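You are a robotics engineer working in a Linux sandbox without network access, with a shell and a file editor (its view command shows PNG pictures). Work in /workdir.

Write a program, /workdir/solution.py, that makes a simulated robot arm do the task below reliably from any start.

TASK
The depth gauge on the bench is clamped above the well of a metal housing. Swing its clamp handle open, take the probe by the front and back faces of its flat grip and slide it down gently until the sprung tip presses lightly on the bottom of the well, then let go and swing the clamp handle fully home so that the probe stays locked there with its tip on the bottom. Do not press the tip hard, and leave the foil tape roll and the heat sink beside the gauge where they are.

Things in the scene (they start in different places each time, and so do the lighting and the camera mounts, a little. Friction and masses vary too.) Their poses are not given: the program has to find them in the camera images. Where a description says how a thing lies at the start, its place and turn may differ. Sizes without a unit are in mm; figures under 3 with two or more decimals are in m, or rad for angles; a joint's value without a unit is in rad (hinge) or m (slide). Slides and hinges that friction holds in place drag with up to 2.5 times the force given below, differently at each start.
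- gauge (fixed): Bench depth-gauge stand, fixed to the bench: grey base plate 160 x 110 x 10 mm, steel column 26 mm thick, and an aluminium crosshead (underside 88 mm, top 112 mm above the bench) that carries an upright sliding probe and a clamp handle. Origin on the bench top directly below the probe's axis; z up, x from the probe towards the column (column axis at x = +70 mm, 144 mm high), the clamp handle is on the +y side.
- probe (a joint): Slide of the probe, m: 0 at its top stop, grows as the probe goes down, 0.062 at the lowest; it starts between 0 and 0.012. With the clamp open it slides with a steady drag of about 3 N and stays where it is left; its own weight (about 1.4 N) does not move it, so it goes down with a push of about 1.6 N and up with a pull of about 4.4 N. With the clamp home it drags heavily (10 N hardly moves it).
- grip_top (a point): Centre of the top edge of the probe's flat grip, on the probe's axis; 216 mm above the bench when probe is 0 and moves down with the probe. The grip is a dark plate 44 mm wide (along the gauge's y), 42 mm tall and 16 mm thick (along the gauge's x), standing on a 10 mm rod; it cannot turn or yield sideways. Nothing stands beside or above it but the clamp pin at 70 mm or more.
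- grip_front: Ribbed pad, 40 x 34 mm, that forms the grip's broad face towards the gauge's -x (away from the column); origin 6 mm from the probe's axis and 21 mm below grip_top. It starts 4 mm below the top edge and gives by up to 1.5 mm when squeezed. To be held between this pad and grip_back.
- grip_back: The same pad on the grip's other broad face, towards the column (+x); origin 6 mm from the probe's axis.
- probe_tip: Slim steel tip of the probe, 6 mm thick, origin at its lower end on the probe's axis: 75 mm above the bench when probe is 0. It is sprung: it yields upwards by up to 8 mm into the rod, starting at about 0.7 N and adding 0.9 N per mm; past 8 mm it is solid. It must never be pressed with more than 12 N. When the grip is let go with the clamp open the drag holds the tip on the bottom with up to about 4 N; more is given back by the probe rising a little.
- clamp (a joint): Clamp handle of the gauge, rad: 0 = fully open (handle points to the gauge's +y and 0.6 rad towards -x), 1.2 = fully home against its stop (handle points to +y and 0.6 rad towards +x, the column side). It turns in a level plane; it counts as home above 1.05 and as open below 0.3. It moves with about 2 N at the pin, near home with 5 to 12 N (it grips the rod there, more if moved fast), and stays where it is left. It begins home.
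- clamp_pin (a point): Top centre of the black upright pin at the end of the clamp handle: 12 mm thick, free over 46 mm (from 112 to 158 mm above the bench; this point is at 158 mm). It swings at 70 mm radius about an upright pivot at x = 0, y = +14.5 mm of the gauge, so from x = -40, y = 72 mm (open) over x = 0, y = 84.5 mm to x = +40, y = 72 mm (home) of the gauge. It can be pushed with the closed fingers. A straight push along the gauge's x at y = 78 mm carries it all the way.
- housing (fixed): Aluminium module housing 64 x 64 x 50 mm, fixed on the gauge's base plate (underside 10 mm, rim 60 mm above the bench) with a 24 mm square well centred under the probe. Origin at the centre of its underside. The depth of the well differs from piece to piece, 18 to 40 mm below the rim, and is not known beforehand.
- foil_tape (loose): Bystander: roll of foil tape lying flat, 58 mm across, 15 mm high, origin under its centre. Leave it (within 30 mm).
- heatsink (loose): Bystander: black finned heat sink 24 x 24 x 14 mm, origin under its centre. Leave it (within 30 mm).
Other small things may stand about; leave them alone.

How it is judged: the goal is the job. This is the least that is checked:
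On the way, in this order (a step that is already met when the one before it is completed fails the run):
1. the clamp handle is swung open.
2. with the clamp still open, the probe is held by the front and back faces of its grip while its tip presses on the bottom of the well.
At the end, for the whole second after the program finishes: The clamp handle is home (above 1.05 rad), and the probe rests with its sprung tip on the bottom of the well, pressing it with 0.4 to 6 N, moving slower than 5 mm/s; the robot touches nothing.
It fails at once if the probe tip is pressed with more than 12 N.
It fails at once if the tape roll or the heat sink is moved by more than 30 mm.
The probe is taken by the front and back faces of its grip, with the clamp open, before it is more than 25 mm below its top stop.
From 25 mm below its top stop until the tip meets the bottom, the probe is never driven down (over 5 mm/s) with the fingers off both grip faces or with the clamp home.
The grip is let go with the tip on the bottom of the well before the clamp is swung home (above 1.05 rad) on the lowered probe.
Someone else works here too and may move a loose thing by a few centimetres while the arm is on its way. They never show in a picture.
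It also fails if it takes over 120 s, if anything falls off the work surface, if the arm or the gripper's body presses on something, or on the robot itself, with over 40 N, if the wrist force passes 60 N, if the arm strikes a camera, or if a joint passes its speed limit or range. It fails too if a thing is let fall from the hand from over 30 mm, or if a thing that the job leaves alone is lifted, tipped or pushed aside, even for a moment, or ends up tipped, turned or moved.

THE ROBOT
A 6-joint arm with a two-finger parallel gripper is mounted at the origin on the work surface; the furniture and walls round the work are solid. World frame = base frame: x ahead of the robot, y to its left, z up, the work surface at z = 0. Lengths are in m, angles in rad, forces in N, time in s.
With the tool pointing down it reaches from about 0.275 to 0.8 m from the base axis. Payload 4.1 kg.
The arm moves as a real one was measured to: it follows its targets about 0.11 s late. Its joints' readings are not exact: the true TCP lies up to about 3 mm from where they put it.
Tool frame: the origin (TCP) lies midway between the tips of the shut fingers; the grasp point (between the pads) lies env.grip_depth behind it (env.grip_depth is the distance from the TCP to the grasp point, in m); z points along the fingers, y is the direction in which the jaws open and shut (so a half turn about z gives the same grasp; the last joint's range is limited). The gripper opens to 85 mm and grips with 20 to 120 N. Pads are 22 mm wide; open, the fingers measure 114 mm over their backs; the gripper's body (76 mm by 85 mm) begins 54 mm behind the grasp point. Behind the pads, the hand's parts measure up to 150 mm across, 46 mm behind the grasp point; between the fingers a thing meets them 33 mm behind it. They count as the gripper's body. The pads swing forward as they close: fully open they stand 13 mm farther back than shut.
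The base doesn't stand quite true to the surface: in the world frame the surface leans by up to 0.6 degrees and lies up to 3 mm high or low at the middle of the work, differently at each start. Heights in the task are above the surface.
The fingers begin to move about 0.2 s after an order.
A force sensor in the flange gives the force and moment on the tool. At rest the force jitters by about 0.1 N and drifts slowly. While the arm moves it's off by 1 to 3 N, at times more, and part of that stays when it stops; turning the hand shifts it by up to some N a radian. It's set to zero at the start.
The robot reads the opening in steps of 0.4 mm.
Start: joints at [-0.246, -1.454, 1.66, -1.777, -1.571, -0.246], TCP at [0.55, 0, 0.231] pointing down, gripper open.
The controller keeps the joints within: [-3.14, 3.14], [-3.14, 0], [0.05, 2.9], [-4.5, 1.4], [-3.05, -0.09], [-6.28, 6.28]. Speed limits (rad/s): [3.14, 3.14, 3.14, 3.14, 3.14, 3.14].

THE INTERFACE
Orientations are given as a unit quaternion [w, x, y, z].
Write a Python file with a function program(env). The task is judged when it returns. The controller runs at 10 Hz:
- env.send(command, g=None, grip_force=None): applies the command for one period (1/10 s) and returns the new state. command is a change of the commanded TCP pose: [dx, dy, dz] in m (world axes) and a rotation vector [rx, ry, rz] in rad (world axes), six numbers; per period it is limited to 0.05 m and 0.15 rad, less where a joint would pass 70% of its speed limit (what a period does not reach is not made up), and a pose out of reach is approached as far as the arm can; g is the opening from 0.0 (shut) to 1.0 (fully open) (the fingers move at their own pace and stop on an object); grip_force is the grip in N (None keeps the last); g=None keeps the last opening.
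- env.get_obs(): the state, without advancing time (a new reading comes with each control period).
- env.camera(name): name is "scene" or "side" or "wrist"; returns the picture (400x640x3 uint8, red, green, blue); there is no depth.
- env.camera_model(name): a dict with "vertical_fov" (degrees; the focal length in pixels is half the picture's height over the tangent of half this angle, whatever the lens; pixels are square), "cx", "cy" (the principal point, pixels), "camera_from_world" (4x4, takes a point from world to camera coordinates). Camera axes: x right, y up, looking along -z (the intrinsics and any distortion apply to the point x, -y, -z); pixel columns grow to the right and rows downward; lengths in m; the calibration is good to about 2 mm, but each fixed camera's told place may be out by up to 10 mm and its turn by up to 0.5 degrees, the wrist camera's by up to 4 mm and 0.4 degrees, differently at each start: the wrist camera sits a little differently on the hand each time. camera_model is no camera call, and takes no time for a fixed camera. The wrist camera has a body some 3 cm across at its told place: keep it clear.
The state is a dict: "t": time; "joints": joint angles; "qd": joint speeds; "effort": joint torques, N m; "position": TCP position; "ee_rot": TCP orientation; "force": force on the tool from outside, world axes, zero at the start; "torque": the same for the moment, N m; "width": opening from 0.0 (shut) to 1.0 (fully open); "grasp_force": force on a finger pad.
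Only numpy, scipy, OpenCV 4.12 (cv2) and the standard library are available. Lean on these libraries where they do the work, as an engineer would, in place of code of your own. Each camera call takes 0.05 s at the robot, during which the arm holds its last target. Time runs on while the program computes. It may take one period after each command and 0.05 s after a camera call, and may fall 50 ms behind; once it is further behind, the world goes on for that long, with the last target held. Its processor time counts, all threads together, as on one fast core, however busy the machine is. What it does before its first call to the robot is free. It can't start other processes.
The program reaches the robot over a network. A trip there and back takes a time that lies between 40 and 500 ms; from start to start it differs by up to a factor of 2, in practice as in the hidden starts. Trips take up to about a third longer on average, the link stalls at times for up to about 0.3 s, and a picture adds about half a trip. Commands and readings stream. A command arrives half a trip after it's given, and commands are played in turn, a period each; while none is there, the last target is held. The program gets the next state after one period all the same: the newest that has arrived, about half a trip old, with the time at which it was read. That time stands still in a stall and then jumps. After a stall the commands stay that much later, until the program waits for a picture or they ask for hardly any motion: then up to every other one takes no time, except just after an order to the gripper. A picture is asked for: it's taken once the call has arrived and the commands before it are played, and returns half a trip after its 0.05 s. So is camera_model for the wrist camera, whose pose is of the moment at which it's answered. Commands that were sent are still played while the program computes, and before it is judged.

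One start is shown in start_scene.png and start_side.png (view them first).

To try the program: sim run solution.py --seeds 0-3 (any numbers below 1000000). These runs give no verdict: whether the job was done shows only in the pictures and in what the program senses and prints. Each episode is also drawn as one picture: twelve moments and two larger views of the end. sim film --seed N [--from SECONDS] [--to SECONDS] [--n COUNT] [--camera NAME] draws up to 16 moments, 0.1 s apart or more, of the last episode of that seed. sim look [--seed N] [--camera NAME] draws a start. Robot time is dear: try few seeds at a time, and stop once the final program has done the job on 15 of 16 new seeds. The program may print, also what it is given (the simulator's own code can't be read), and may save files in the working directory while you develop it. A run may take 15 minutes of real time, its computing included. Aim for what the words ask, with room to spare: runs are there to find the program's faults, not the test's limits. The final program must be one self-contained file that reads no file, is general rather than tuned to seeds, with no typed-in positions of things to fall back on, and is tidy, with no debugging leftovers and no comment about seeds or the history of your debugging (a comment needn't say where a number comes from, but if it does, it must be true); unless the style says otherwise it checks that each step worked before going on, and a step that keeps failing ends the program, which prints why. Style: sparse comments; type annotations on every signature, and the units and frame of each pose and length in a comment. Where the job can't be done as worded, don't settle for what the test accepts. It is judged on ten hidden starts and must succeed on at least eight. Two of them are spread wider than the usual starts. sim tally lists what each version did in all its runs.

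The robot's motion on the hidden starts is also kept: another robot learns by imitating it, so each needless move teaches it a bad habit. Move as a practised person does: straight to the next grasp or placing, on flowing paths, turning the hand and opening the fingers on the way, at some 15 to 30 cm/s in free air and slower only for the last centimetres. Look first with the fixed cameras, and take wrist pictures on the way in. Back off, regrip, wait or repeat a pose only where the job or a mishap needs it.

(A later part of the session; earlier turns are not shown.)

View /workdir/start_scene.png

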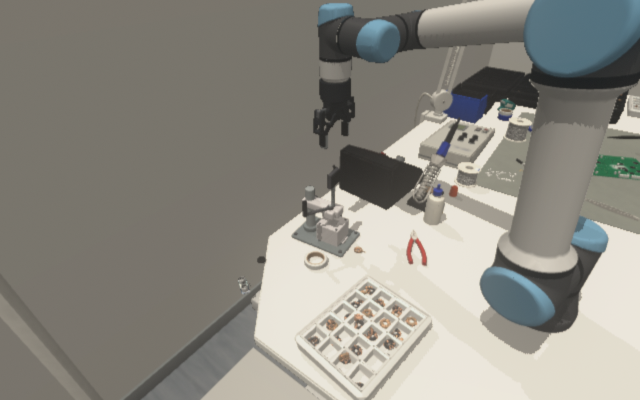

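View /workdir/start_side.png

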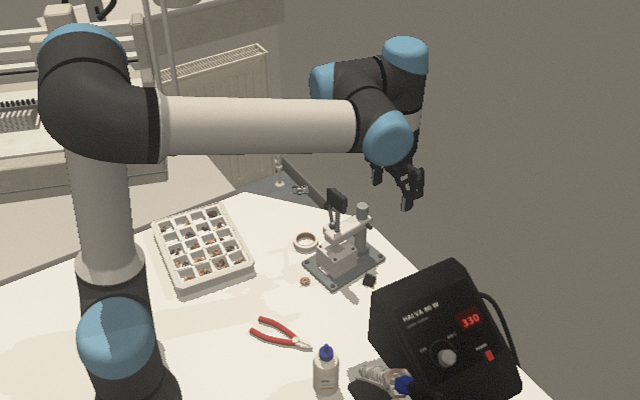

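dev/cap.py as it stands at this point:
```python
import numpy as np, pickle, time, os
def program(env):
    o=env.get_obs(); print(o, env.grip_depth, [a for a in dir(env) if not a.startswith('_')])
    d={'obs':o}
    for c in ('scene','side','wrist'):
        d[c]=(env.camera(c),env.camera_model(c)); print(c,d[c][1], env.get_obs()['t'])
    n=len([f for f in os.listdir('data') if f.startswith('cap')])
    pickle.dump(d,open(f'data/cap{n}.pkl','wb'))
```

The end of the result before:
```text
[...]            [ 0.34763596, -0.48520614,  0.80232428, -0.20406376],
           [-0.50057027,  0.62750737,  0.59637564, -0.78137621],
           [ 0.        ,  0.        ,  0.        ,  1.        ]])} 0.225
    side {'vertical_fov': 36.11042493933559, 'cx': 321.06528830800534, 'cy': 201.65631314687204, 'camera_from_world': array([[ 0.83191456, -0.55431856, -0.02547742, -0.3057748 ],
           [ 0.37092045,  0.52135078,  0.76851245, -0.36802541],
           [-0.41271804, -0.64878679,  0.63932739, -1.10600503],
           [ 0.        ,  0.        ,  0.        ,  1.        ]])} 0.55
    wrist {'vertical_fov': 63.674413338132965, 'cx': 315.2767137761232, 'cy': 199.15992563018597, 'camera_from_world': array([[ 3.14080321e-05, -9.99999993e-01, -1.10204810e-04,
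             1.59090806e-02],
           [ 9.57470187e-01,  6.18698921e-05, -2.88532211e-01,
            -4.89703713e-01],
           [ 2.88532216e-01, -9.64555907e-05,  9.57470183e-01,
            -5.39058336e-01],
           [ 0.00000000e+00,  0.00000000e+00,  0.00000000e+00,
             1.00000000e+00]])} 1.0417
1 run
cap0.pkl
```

```bash
cd /workdir; python3 -c "
import cv2,numpy as np,pickle
d=pickle.load(open('data/cap0.pkl','rb'))
for c in ('scene','side','wrist'):
    T=np.linalg.inv(d[c][1]['camera_from_world']); print(c,T[:3,3])
f=lambda im,x,y,w,h,s: cv2.resize(im[y:y+h,x:x+w,::-1],None,fx=s,fy=s,interpolation=cv2.INTER_CUBIC)
cv2.imwrite('a.png',np.hstack([f(d['scene'][0],250,160,110,120,7),f(d['side'][0],280,165,110,120,7)]))
cv2.imwrite('b.png',f(d['wrist'][0],0,100,320,250,4))
"
```

View /workdir/a.png

View /workdir/b.png

```text
scene [0.04447084 0.67139096 0.64109629]
side [-0.06558156 -0.69518777  0.98214106]
wrist [0.6244119  0.01588738 0.37483874]
```

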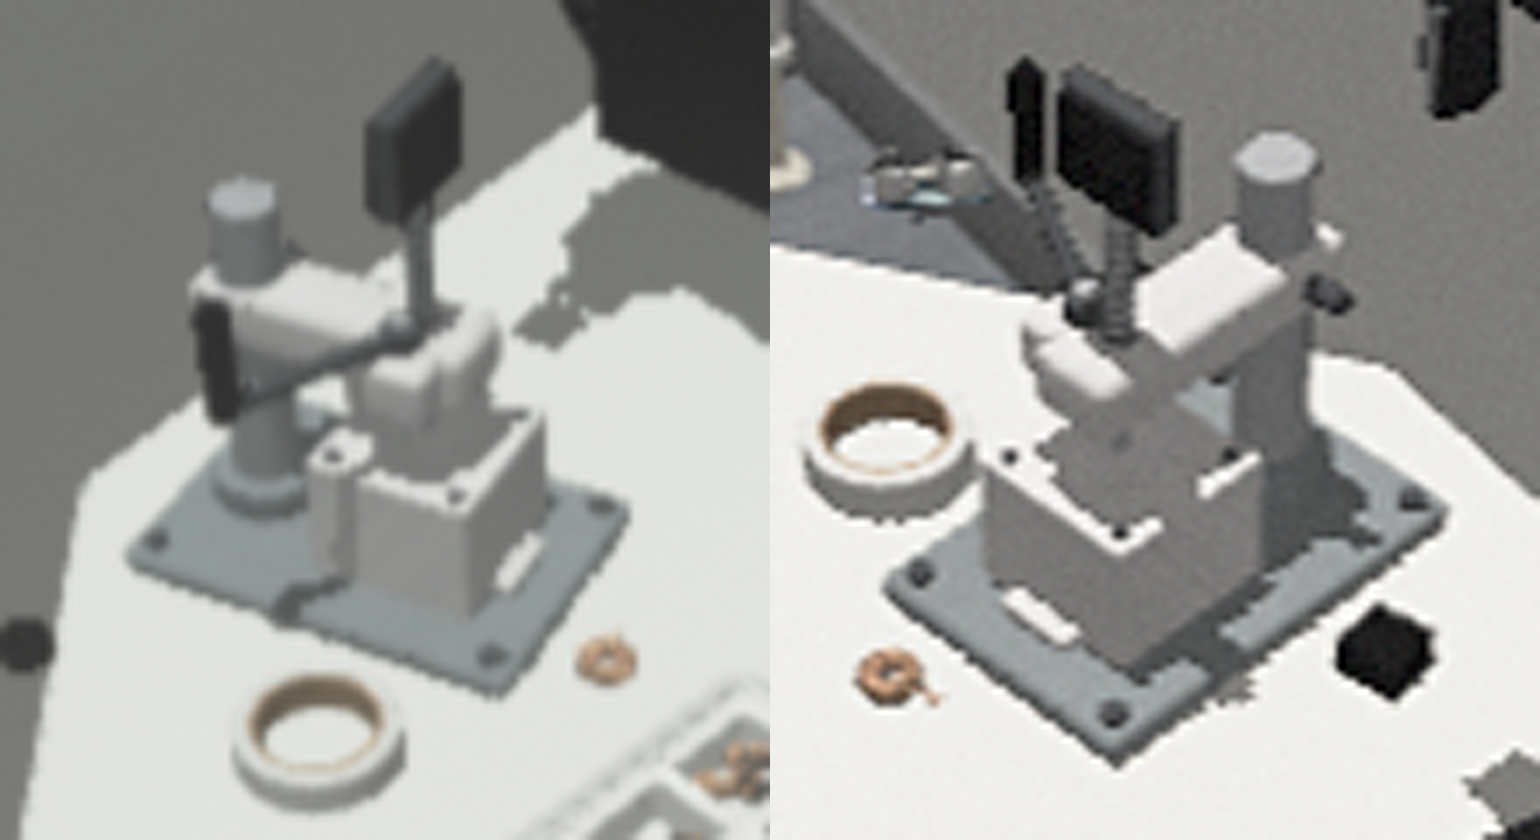

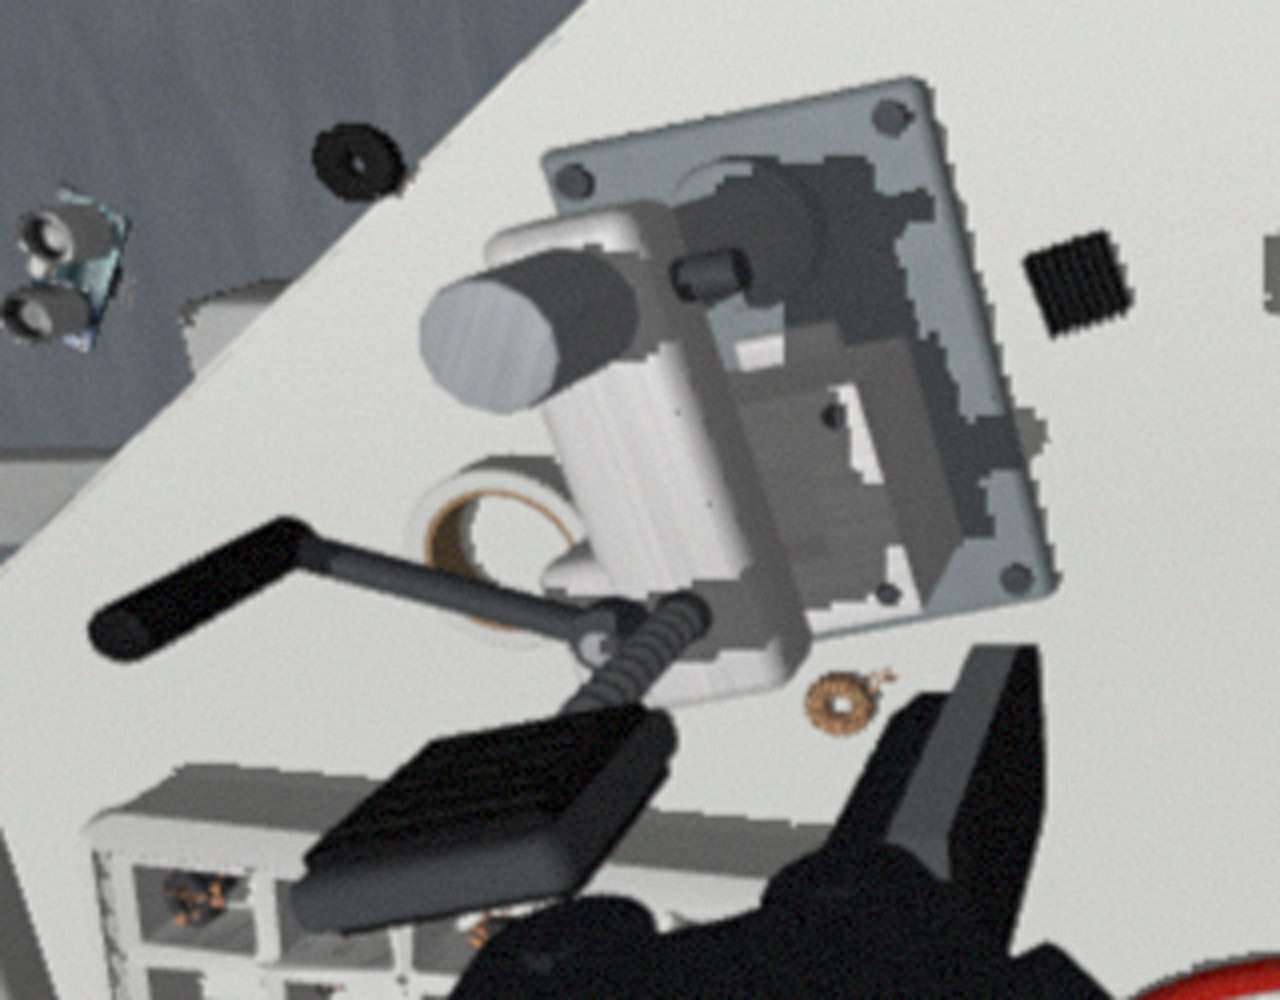

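```bash
cd /workdir; cat > dev/tri.py <<'E'
import numpy as np,pickle
d=pickle.load(open('data/cap0.pkl','rb'))
def ray(c,u,v):
    m=d[c][1]; f=200/np.tan(np.radians(m['vertical_fov'])/2); T=np.linalg.inv(m['camera_from_world'])
    r=T[:3,:3]@np.array([(u-m['cx'])/f,-(v-m['cy'])/f,-1]); return T[:3,3],r/np.linalg.norm(r)
S=lambda x,y:ray('scene',250+x/7,160+y/7)
D=lambda x,y:ray('side',280+(x-770)/7,165+y/7)
W=lambda x,y:ray('wrist',x/4,100+y/4)
def at(r,z): return r[0]+r[1]*(z-r[0][2])/r[1][2]
np.set_printoptions(precision=4,suppress=True)
print('col',[at(r,.144) for r in (S(243,198),D(1275,158),W(487,345))])
print('pin',[at(r,.158) for r in (S(210,305),D(1025,68),W(120,632))])
print('bolts W',[at(W(*p),.012) for p in ((574,182),(890,117),(1017,578))])
print('corners W',[at(W(*p),.01) for p in ((540,152),(922,72),(1050,595))])
print('bolts D',[at(D(*p),.012) for p in ((920,572),(1113,713),(1413,498))])
print('bolts S',[at(S(*p),.012) for p in ((155,540),(490,655),(601,505))])
E
python3 dev/tri.py
```

```text
col [array([0.5587, 0.1546, 0.144 ]), array([0.5578, 0.156 , 0.144 ]), array([0.5648, 0.159 , 0.144 ])]
pin [array([0.5124, 0.2206, 0.158 ]), array([0.5099, 0.2249, 0.158 ]), array([0.5133, 0.2282, 0.158 ])]
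bolts W [array([0.5778, 0.2084, 0.012 ]), array([0.5957, 0.1184, 0.012 ]), array([0.4569, 0.0909, 0.012 ])]
corners W [array([0.5859, 0.2177, 0.01  ]), array([0.6077, 0.1091, 0.01  ]), array([0.4502, 0.0814, 0.01  ])]
bolts D [array([0.4354, 0.1818, 0.012 ]), array([0.451 , 0.0932, 0.012 ]), array([0.5873, 0.1176, 0.012 ])]
bolts S [array([0.5723, 0.204 , 0.012 ]), array([0.4356, 0.1783, 0.012 ]), array([0.4496, 0.091 , 0.012 ])]
```

```bash
cd /workdir; cat > dev/exp1.py <<'E'
import numpy as np, pickle
from scipy.spatial.transform import Rotation as R
def program(env):
    o=env.get_obs(); log=[]; pics=[]
    st=dict(p=o['position'].copy(),yaw=0.0,tag='')
    G=np.array([0.4935,0.1435,0]); gy=np.radians(11.2); Rg=R.from_euler('z',gy)
    w=lambda x,y,z:G+Rg.apply([x/1e3,y/1e3,z/1e3])
    def step(p,yaw,g=None,f=None):
        o=env.send(list(p-st['p'])+[0,0,yaw-st['yaw']],g,f); st['p']=p.copy(); st['yaw']=yaw
        log.append(dict(o,cmd=p.copy(),tag=st['tag'])); return o
    def go(p,T,yaw=None,g=None,lin=False):
        p0,y0=st['p'].copy(),st['yaw']; yaw=y0 if yaw is None else yaw; n=int(T*10)
        for i in range(1,n+1):
            s=i/n; s=s if lin else s*s*(3-2*s); o=step(p0+(p-p0)*s,y0+(yaw-y0)*s,g)
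        return o
    def wait(n,g=None,f=None):
        for _ in range(n): o=step(st['p'],st['yaw'],g,f)
        return o
    def pic(tag,cams=('wrist',)):
        wait(3)
        for c in cams: pics.append((tag,c,env.camera(c),env.camera_model(c),env.get_obs()))
        pickle.dump((log,pics),open('data/exp1.pkl','wb'))
    ALL=('wrist','scene','side')
    pic('start',ALL)
    hy=gy-np.pi/2
    go(w(0,0,270),1.5,gy); pic('a')
    go(w(20,0,250),1.6,hy); pic('b')
    go(w(70,74,240),1,g=0); wait(4); pic('c')
    st['tag']='down'; go(w(70,74,138),1.2); pic('d',ALL)
    st['tag']='open'
    for x in np.arange(68,-24,-2.):
        o=step(w(x,76,138),hy)
        if np.linalg.norm(o['force'])>28: break
    for x in np.arange(x,-32,-.4):
        o=step(w(x,76,138),hy)
        if np.linalg.norm(o['force'])>12: break
    wait(5); st['tag']='up'
    go(w(x+5,76,138),.3); pic('e',ALL)
    go(w(x+5,76,235),1); go(w(0,0,235),1,g=.5); wait(3); pic('f',ALL)
    st['tag']='togrip'; go(w(0,0,180),1); pic('g')
    st['tag']='close'; o=wait(12,0,20); pic('h')
    st['tag']='centre'
    ex=Rg.apply([1,0,0])
    for k in range(5):
        fx=o['force']@ex
        if abs(fx)<1.5: break
        step(st['p']+ex*np.sign(fx)*min(.0005,abs(fx)*5e-5),hy); o=wait(6)
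    st['tag']='slide'
    o=go(st['p']-[0,0,.016],1.2,lin=True)
    fs=[]
    st['tag']='slow'
    for k in range(120):
        o=step(st['p']-[0,0,.0003],hy); fs.append(o['force'][2])
        if k>14 and np.mean(fs[-2:])-np.median(fs[6:14])>3.2: break
    st['tag']='hold'; wait(10); pic('i',ALL)
    st['tag']='release'; wait(10,.5)
    st['tag']='over'; p=st['p'].copy(); p[2]=.2; go(p,.8); pic('j'); go(w(-70,74,200),1,g=0); wait(3); go(w(-70,74,138),1)
    pic('k')
    st['tag']='home'
    for x in np.arange(-68,17,2.):
        o=step(w(x,76,138),hy)
    for x in np.arange(x,33,.4):
        o=step(w(x,76,138),hy)
        if np.linalg.norm(o['force'])>24: break
    wait(5); st['tag']='leave'
    go(w(x-6,76,138),.4); go(w(x-6,76,200),.8); pic('l',ALL)
E
sim run dev/exp1.py --seeds 0
```

```text
seed 0: stopped at 15.45 s: the force at the wrist passed 60 N (15.45 s)
  peaks (forces smoothed over 0.04 s; joint_speed as a share of its limit): {'wrist_N': 61.34, 'joint_speed': 0.46}
seed 0 drawn, picture: /workdir/pics/film_2_0.png
1 run
```

View /workdir/pics/film_2_0.png

```bash
cd /workdir; python3 -c "
import cv2,numpy as np,pickle
log,pics=pickle.load(open('data/exp1.pkl','rb'))
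np.set_printoptions(precision=4,suppress=True,linewidth=200)
for l in log[::2]: print(round(l['t'],2),l['tag'],l['cmd'],l['position'],l['force'].round(1),round(l['width'],2))
I=[p[2][:,:,::-1] for p in pics]; print([p[:2] for p in pics])
I=I[3:9]
cv2.imwrite('m.png',np.vstack([np.hstack(I[3*i:3*i+3]) for i in range(2)]))"
```

View /workdir/m.png

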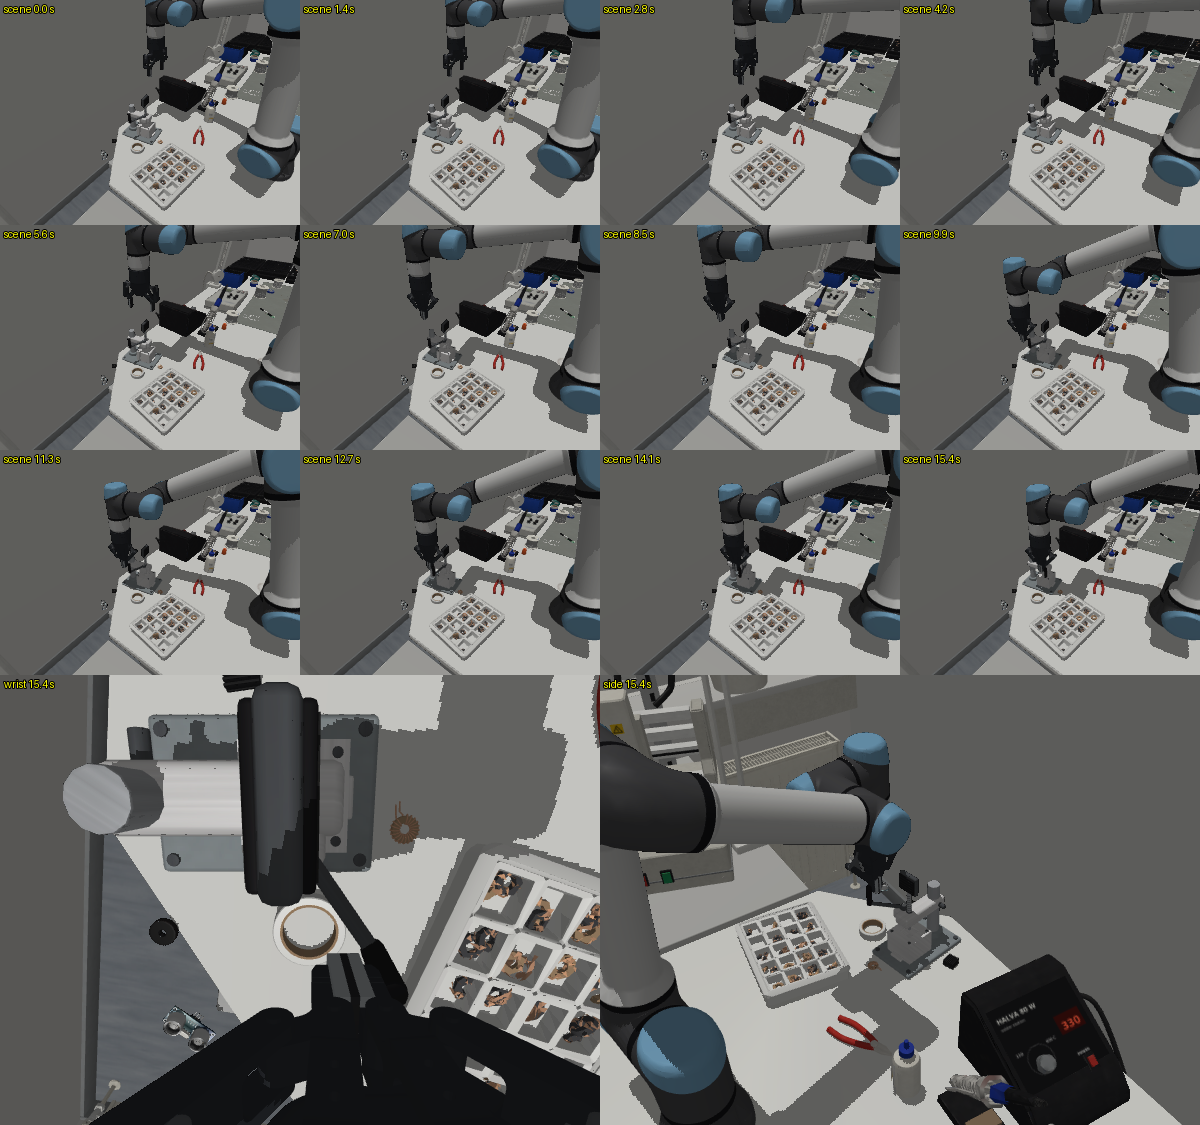

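```text
0.01  [ 0.55   -0.      0.2313] [0.55   0.     0.2313] [-0.3 -0.   0. ] 1.0
0.22  [ 0.55   -0.      0.2313] [0.55   0.     0.2313] [-0.   0.1 -0. ] 1.0
1.52  [0.5472 0.007  0.2332] [0.55   0.     0.2313] [-0.  -0.1 -0. ] 1.0
1.73  [0.5401 0.0252 0.2381] [0.5483 0.0041 0.2324] [ 0.2 -0.2 -0.6] 1.0
1.92  [0.5301 0.0505 0.2449] [0.5431 0.0176 0.236 ] [ 0.6 -0.5 -0.1] 1.0
2.12  [0.5189 0.0789 0.2526] [0.5343 0.0402 0.2421] [-0.7 -0.2 -0.5] 1.0
2.33  [0.5081 0.1063 0.26  ] [0.5235 0.0676 0.2495] [-0.3  0.1 -0.1] 1.0
2.52  [0.4994 0.1286 0.266 ] [0.5129 0.0945 0.2568] [-0.9 -0.3 -0.3] 1.0
2.71  [0.4942 0.1417 0.2695] [0.5035 0.1184 0.2633] [-0.9  0.3 -0.7] 1.0
2.92  [0.4935 0.1435 0.27  ] [0.4965 0.1361 0.268 ] [-0.4  0.4 -0.3] 1.0
3.12  [0.4935 0.1435 0.27  ] [0.4937 0.143  0.2699] [-0.5 -0.1 -0.5] 1.0
3.81  [0.4943 0.1437 0.2691] [0.4935 0.1435 0.27  ] [-0.9 -0.4 -0.6] 1.0
4.01  [0.4966 0.1441 0.2669] [0.4939 0.1436 0.2696] [-0.8  0.4 -0.2] 1.0
4.21  [0.4997 0.1447 0.2637] [0.4955 0.1439 0.268 ] [ 0.1 -0.1  0.1] 1.0
4.41  [0.5033 0.1454 0.26  ] [0.4983 0.1445 0.2651] [0.1 0.5 0.1] 1.0
4.61  [0.5069 0.1462 0.2563] [0.5018 0.1451 0.2617] [ 1.5 -0.5  0.2] 1.0
4.79  [0.5101 0.1468 0.2531] [0.5051 0.1458 0.2582] [ 2.2 -1.8 -0.2] 1.0
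5.01  [0.5123 0.1472 0.2509] [0.5087 0.1465 0.2545] [ 3.7 -3.3  0. ] 1.0
5.21  [0.5131 0.1474 0.25  ] [0.5114 0.1471 0.2518] [ 3.6 -4.4 -0.2] 1.0
5.4  [0.5131 0.1474 0.25  ] [0.5128 0.1473 0.2503] [ 3.4 -4.2 -0.4] 1.0
6.08  [0.5141 0.1497 0.2497] [0.5131 0.1474 0.25  ] [ 3.5 -4.8  0.2] 1.0
6.28  [0.5206 0.1652 0.2478] [0.5135 0.1482 0.2499] [ 3.4 -4.8  0. ] 1.0
6.48  [0.5305 0.1885 0.245 ] [0.5179 0.1585 0.2487] [ 3.1 -5.4  0.1] 0.8
6.68  [0.5403 0.2119 0.2422] [0.5266 0.1789 0.2463] [ 4.5 -5.1  0.1] 0.45
6.88  [0.5468 0.2274 0.2403] [0.5365 0.2028 0.2433] [ 4.2 -4.8  0.6] 0.08
7.08  [0.5478 0.2297 0.24  ] [0.5445 0.2219 0.2409] [ 4.  -4.6 -0. ] 0.0
7.28  [0.5478 0.2297 0.24  ] [0.5476 0.2293 0.24  ] [ 4.2 -4.5 -0.2] 0.0
7.47  [0.5478 0.2297 0.24  ] [0.5478 0.2297 0.24  ] [ 4.  -5.  -0.5] 0.0
7.67  [0.5478 0.2297 0.24  ] [0.5478 0.2297 0.24  ] [ 4.  -5.  -0.6] 0.0
8.35 down [0.5478 0.2297 0.2324] [0.5478 0.2297 0.24  ] [ 3.8 -5.1  0. ] 0.0
8.54 down [0.5478 0.2297 0.2136] [0.5479 0.2297 0.2363] [ 4.  -4.4  0.4] 0.0
8.75 down [0.5478 0.2297 0.189 ] [0.5479 0.2297 0.2208] [ 4.3 -4.3  0.3] 0.0
8.95 down [0.5478 0.2297 0.1644] [0.5479 0.2297 0.1987] [ 2.7 -5.2  0.2] 0.0
9.15 down [0.5478 0.2297 0.1456] [0.5479 0.2297 0.174 ] [ 4.2 -4.4  0.5] 0.0
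9.35 down [0.5478 0.2297 0.138 ] [0.5478 0.2297 0.1525] [ 4.4 -4.6 -0.2] 0.0
9.55 down [0.5478 0.2297 0.138 ] [0.5478 0.2297 0.1401] [ 3.9 -4.6 -0.1] 0.0
[('start', 'wrist'), ('start', 'scene'), ('start', 'side'), ('a', 'wrist'), ('b', 'wrist'), ('c', 'wrist'), ('d', 'wrist'), ('d', 'scene'), ('d', 'side')]
```

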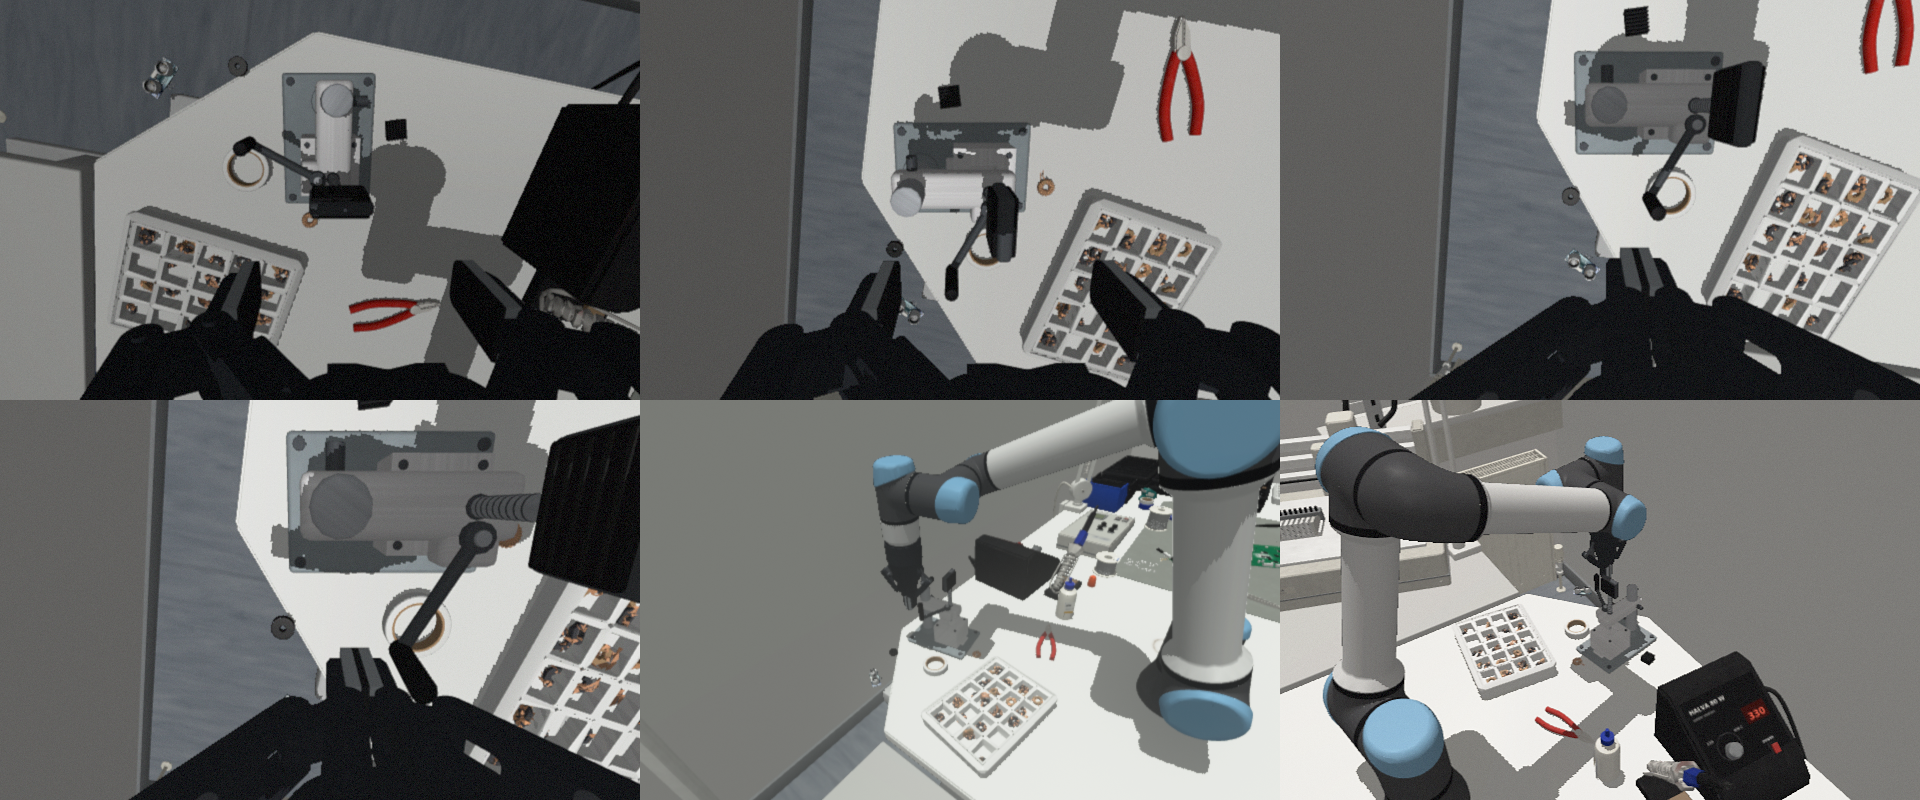

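```bash
cd /workdir; python3 -c "
import cv2,numpy as np,pickle
log,pics=pickle.load(open('data/exp1.pkl','rb'))
lut=(255*(np.arange(256)/255)**.55).astype(np.uint8)
f=lambda im,x,y,w,h,s: cv2.resize(lut[im[y:y+h,x:x+w,::-1]],None,fx=s,fy=s,interpolation=cv2.INTER_CUBIC)
cv2.imwrite('a.png',f(pics[6][2],260,0,380,360,4))
cv2.imwrite('b.png',f(pics[5][2],260,20,280,320,4))
from scipy.spatial.transform import Rotation as R
np.set_printoptions(precision=5,suppress=True)
for p in pics:
  if p[1]=='wrist':
    o=p[4];T=np.eye(4);T[:3,:3]=R.from_quat(o['ee_rot'],scalar_first=True).as_matrix();T[:3,3]=o['position']
    H=np.linalg.inv(p[3]['camera_from_world']@T); print(H[:3,3],R.from_matrix(H[:3,:3]).as_rotvec())
"
```

View /workdir/a.png

View /workdir/b.png

```text
[ 0.07444 -0.01587 -0.14354] [2.06429 2.06415 0.30434]
[ 0.07443 -0.01589 -0.14356] [2.06432 2.06415 0.30436]
[ 0.07447 -0.01587 -0.14354] [2.06421 2.06425 0.30442]
[ 0.07444 -0.01587 -0.14351] [2.06418 2.0642  0.30437]
[ 0.07443 -0.01587 -0.14348] [2.06414 2.06419 0.30434]
```

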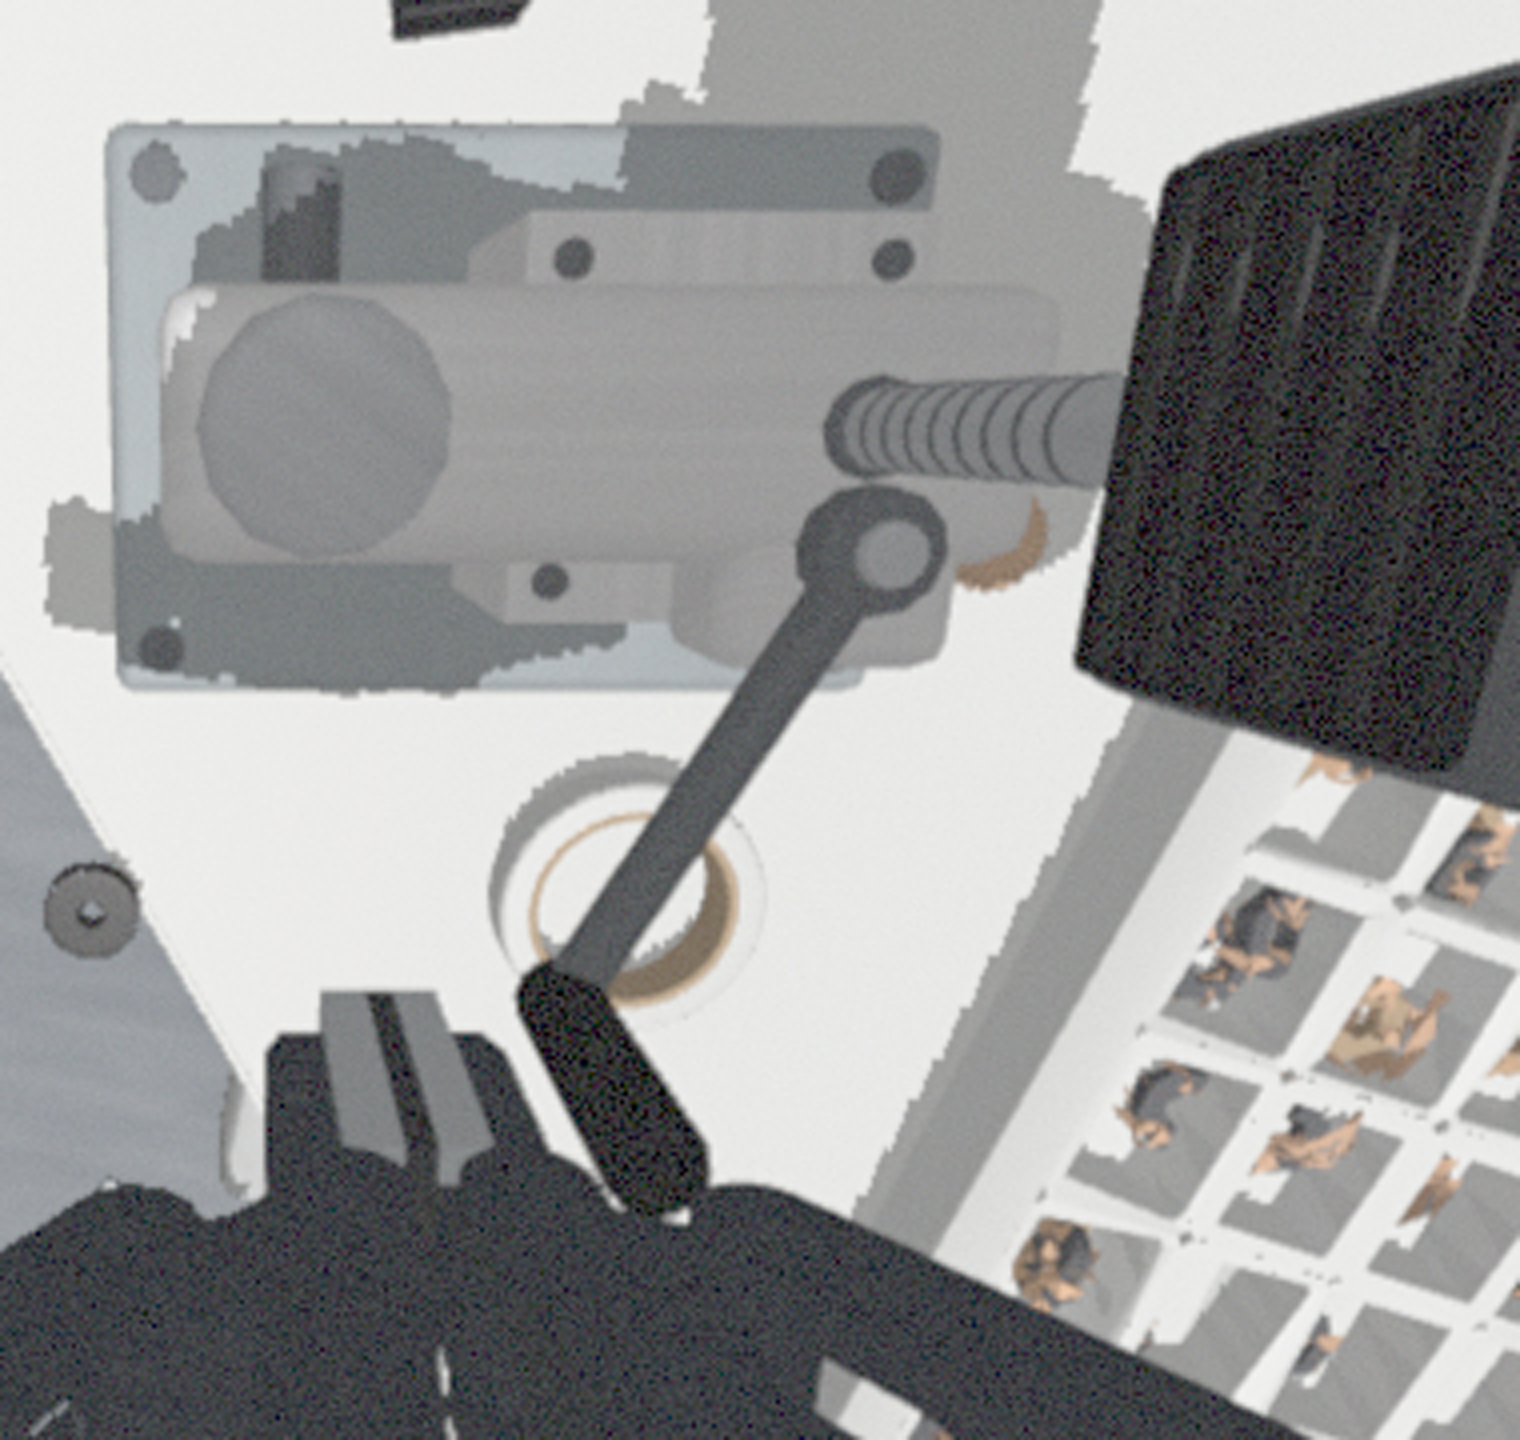

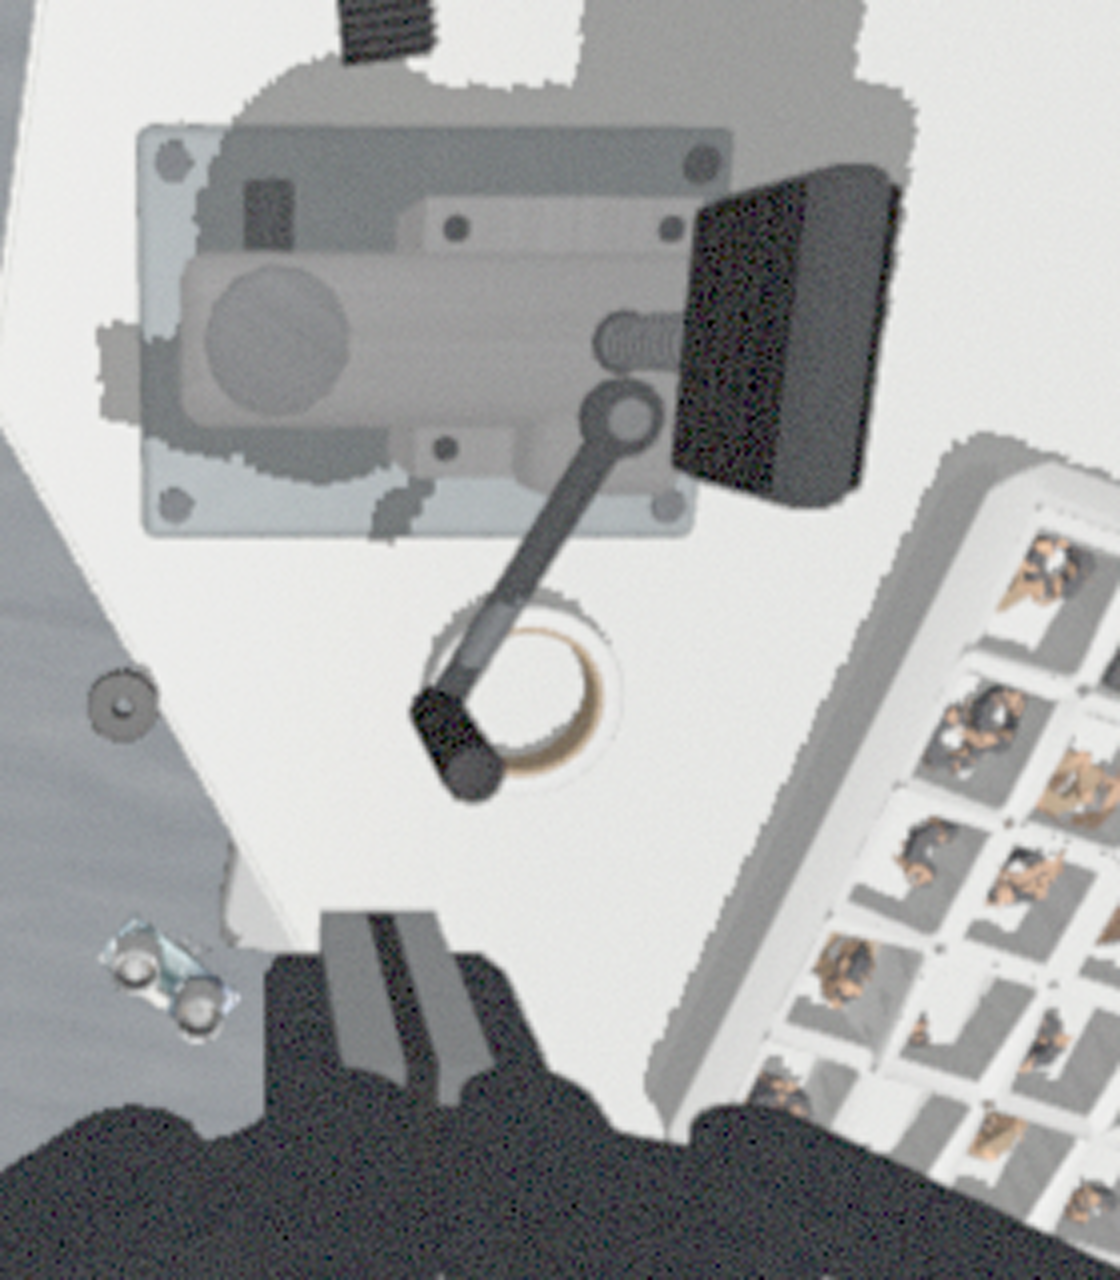

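```bash
cd /workdir; cat > dev/cap.py <<'E'
import pickle, time
def program(env):
    d={'obs':env.get_obs()}
    for c in ('scene','side','wrist'):
        d[c]=(env.camera(c),env.camera_model(c))
    pickle.dump(d,open('data/cap_%d.pkl'%int(d['scene'][0].astype(int).sum()),'wb'))
E
sim run dev/cap.py --seeds 1-12 | grep -v peaks; python3 -c "
import cv2,numpy as np,pickle,glob
F=sorted(glob.glob('data/cap_*.pkl'))
D=[pickle.load(open(f,'rb')) for f in F]
for d in D: print([ (np.linalg.inv(d[c][1]['camera_from_world'])[:3,3].round(4).tolist(),round(d[c][1]['vertical_fov'],1)) for c in ('scene','side','wrist')],d['wrist'][1]['cx'])
I=[d['wrist'][0][:,:,::-1] for d in D]
cv2.imwrite('m.png',np.vstack([np.hstack(I[3*i:3*i+3]) for i in range(4)]))"
```

View /workdir/m.png

```text
seed 1: ran (2.65 s)
seed 2: ran (2.63 s)
seed 3: ran (2.74 s)
seed 4: ran (2.41 s)
seed 5: ran (3.09 s)
seed 6: ran (3.29 s)
seed 7: ran (2.33 s)
seed 8: ran (2.84 s)
seed 9: ran (3.06 s)
seed 10: ran (2.58 s)
seed 11: ran (2.46 s)
seed 12: ran (2.62 s)
12 run
[([0.0373, 0.6734, 0.6423], 58.3), ([-0.0436, -0.6947, 0.9961], 36.1), ([0.6244, 0.0159, 0.3748], 63.7)] 315.2767137761232
[([0.0592, 0.7012, 0.6642], 58.3), ([-0.0533, -0.6835, 1.0162], 36.1), ([0.6244, 0.0159, 0.3748], 63.7)] 315.2767137761232
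[([0.0341, 0.6973, 0.6539], 58.3), ([-0.0349, -0.683, 1.0062], 36.1), ([0.6244, 0.0159, 0.3748], 63.7)] 315.2767137761232
[([0.0355, 0.6973, 0.64], 58.3), ([-0.0448, -0.6698, 0.9886], 36.1), ([0.6244, 0.0159, 0.3748], 63.7)] 315.2767137761232
[([0.0678, 0.705, 0.6666], 58.3), ([-0.0573, -0.6928, 1.0163], 36.1), ([0.6244, 0.0159, 0.3748], 63.7)] 315.2767137761232
[([0.0284, 0.7019, 0.6472], 58.3), ([-0.0629, -0.6895, 0.9915], 36.1), ([0.6244, 0.0159, 0.3748], 63.7)] 315.2767137761232
[([0.0264, 0.6798, 0.6334], 58.3), ([-0.0695, -0.7144, 0.9725], 36.1), ([0.6244, 0.0159, 0.3748], 63.7)] 315.2767137761232
[([0.0533, 0.6997, 0.6389], 58.3), ([-0.0391, -0.7042, 0.9877], 36.1), ([0.6244, 0.0159, 0.3748], 63.7)] 315.2767137761232
[([0.0557, 0.6965, 0.6431], 58.3), ([-0.0509, -0.6941, 1.009], 36.1), ([0.6244, 0.0159, 0.3748], 63.7)] 315.2767137761232
[([0.0429, 0.6886, 0.6395], 58.3), ([-0.0761, -0.6913, 0.9907], 36.1), ([0.6244, 0.0159, 0.3748], 63.7)] 315.2767137761232
[([0.0427, 0.7116, 0.6345], 58.3), ([-0.041, -0.7046, 0.9957], 36.1), ([0.6244, 0.0159, 0.3748], 63.7)] 315.2767137761232
[([0.0675, 0.6949, 0.6374], 58.3), ([-0.0397, -0.6846, 1.0126], 36.1), ([0.6244, 0.0159, 0.3748], 63.7)] 315.2767137761232
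```

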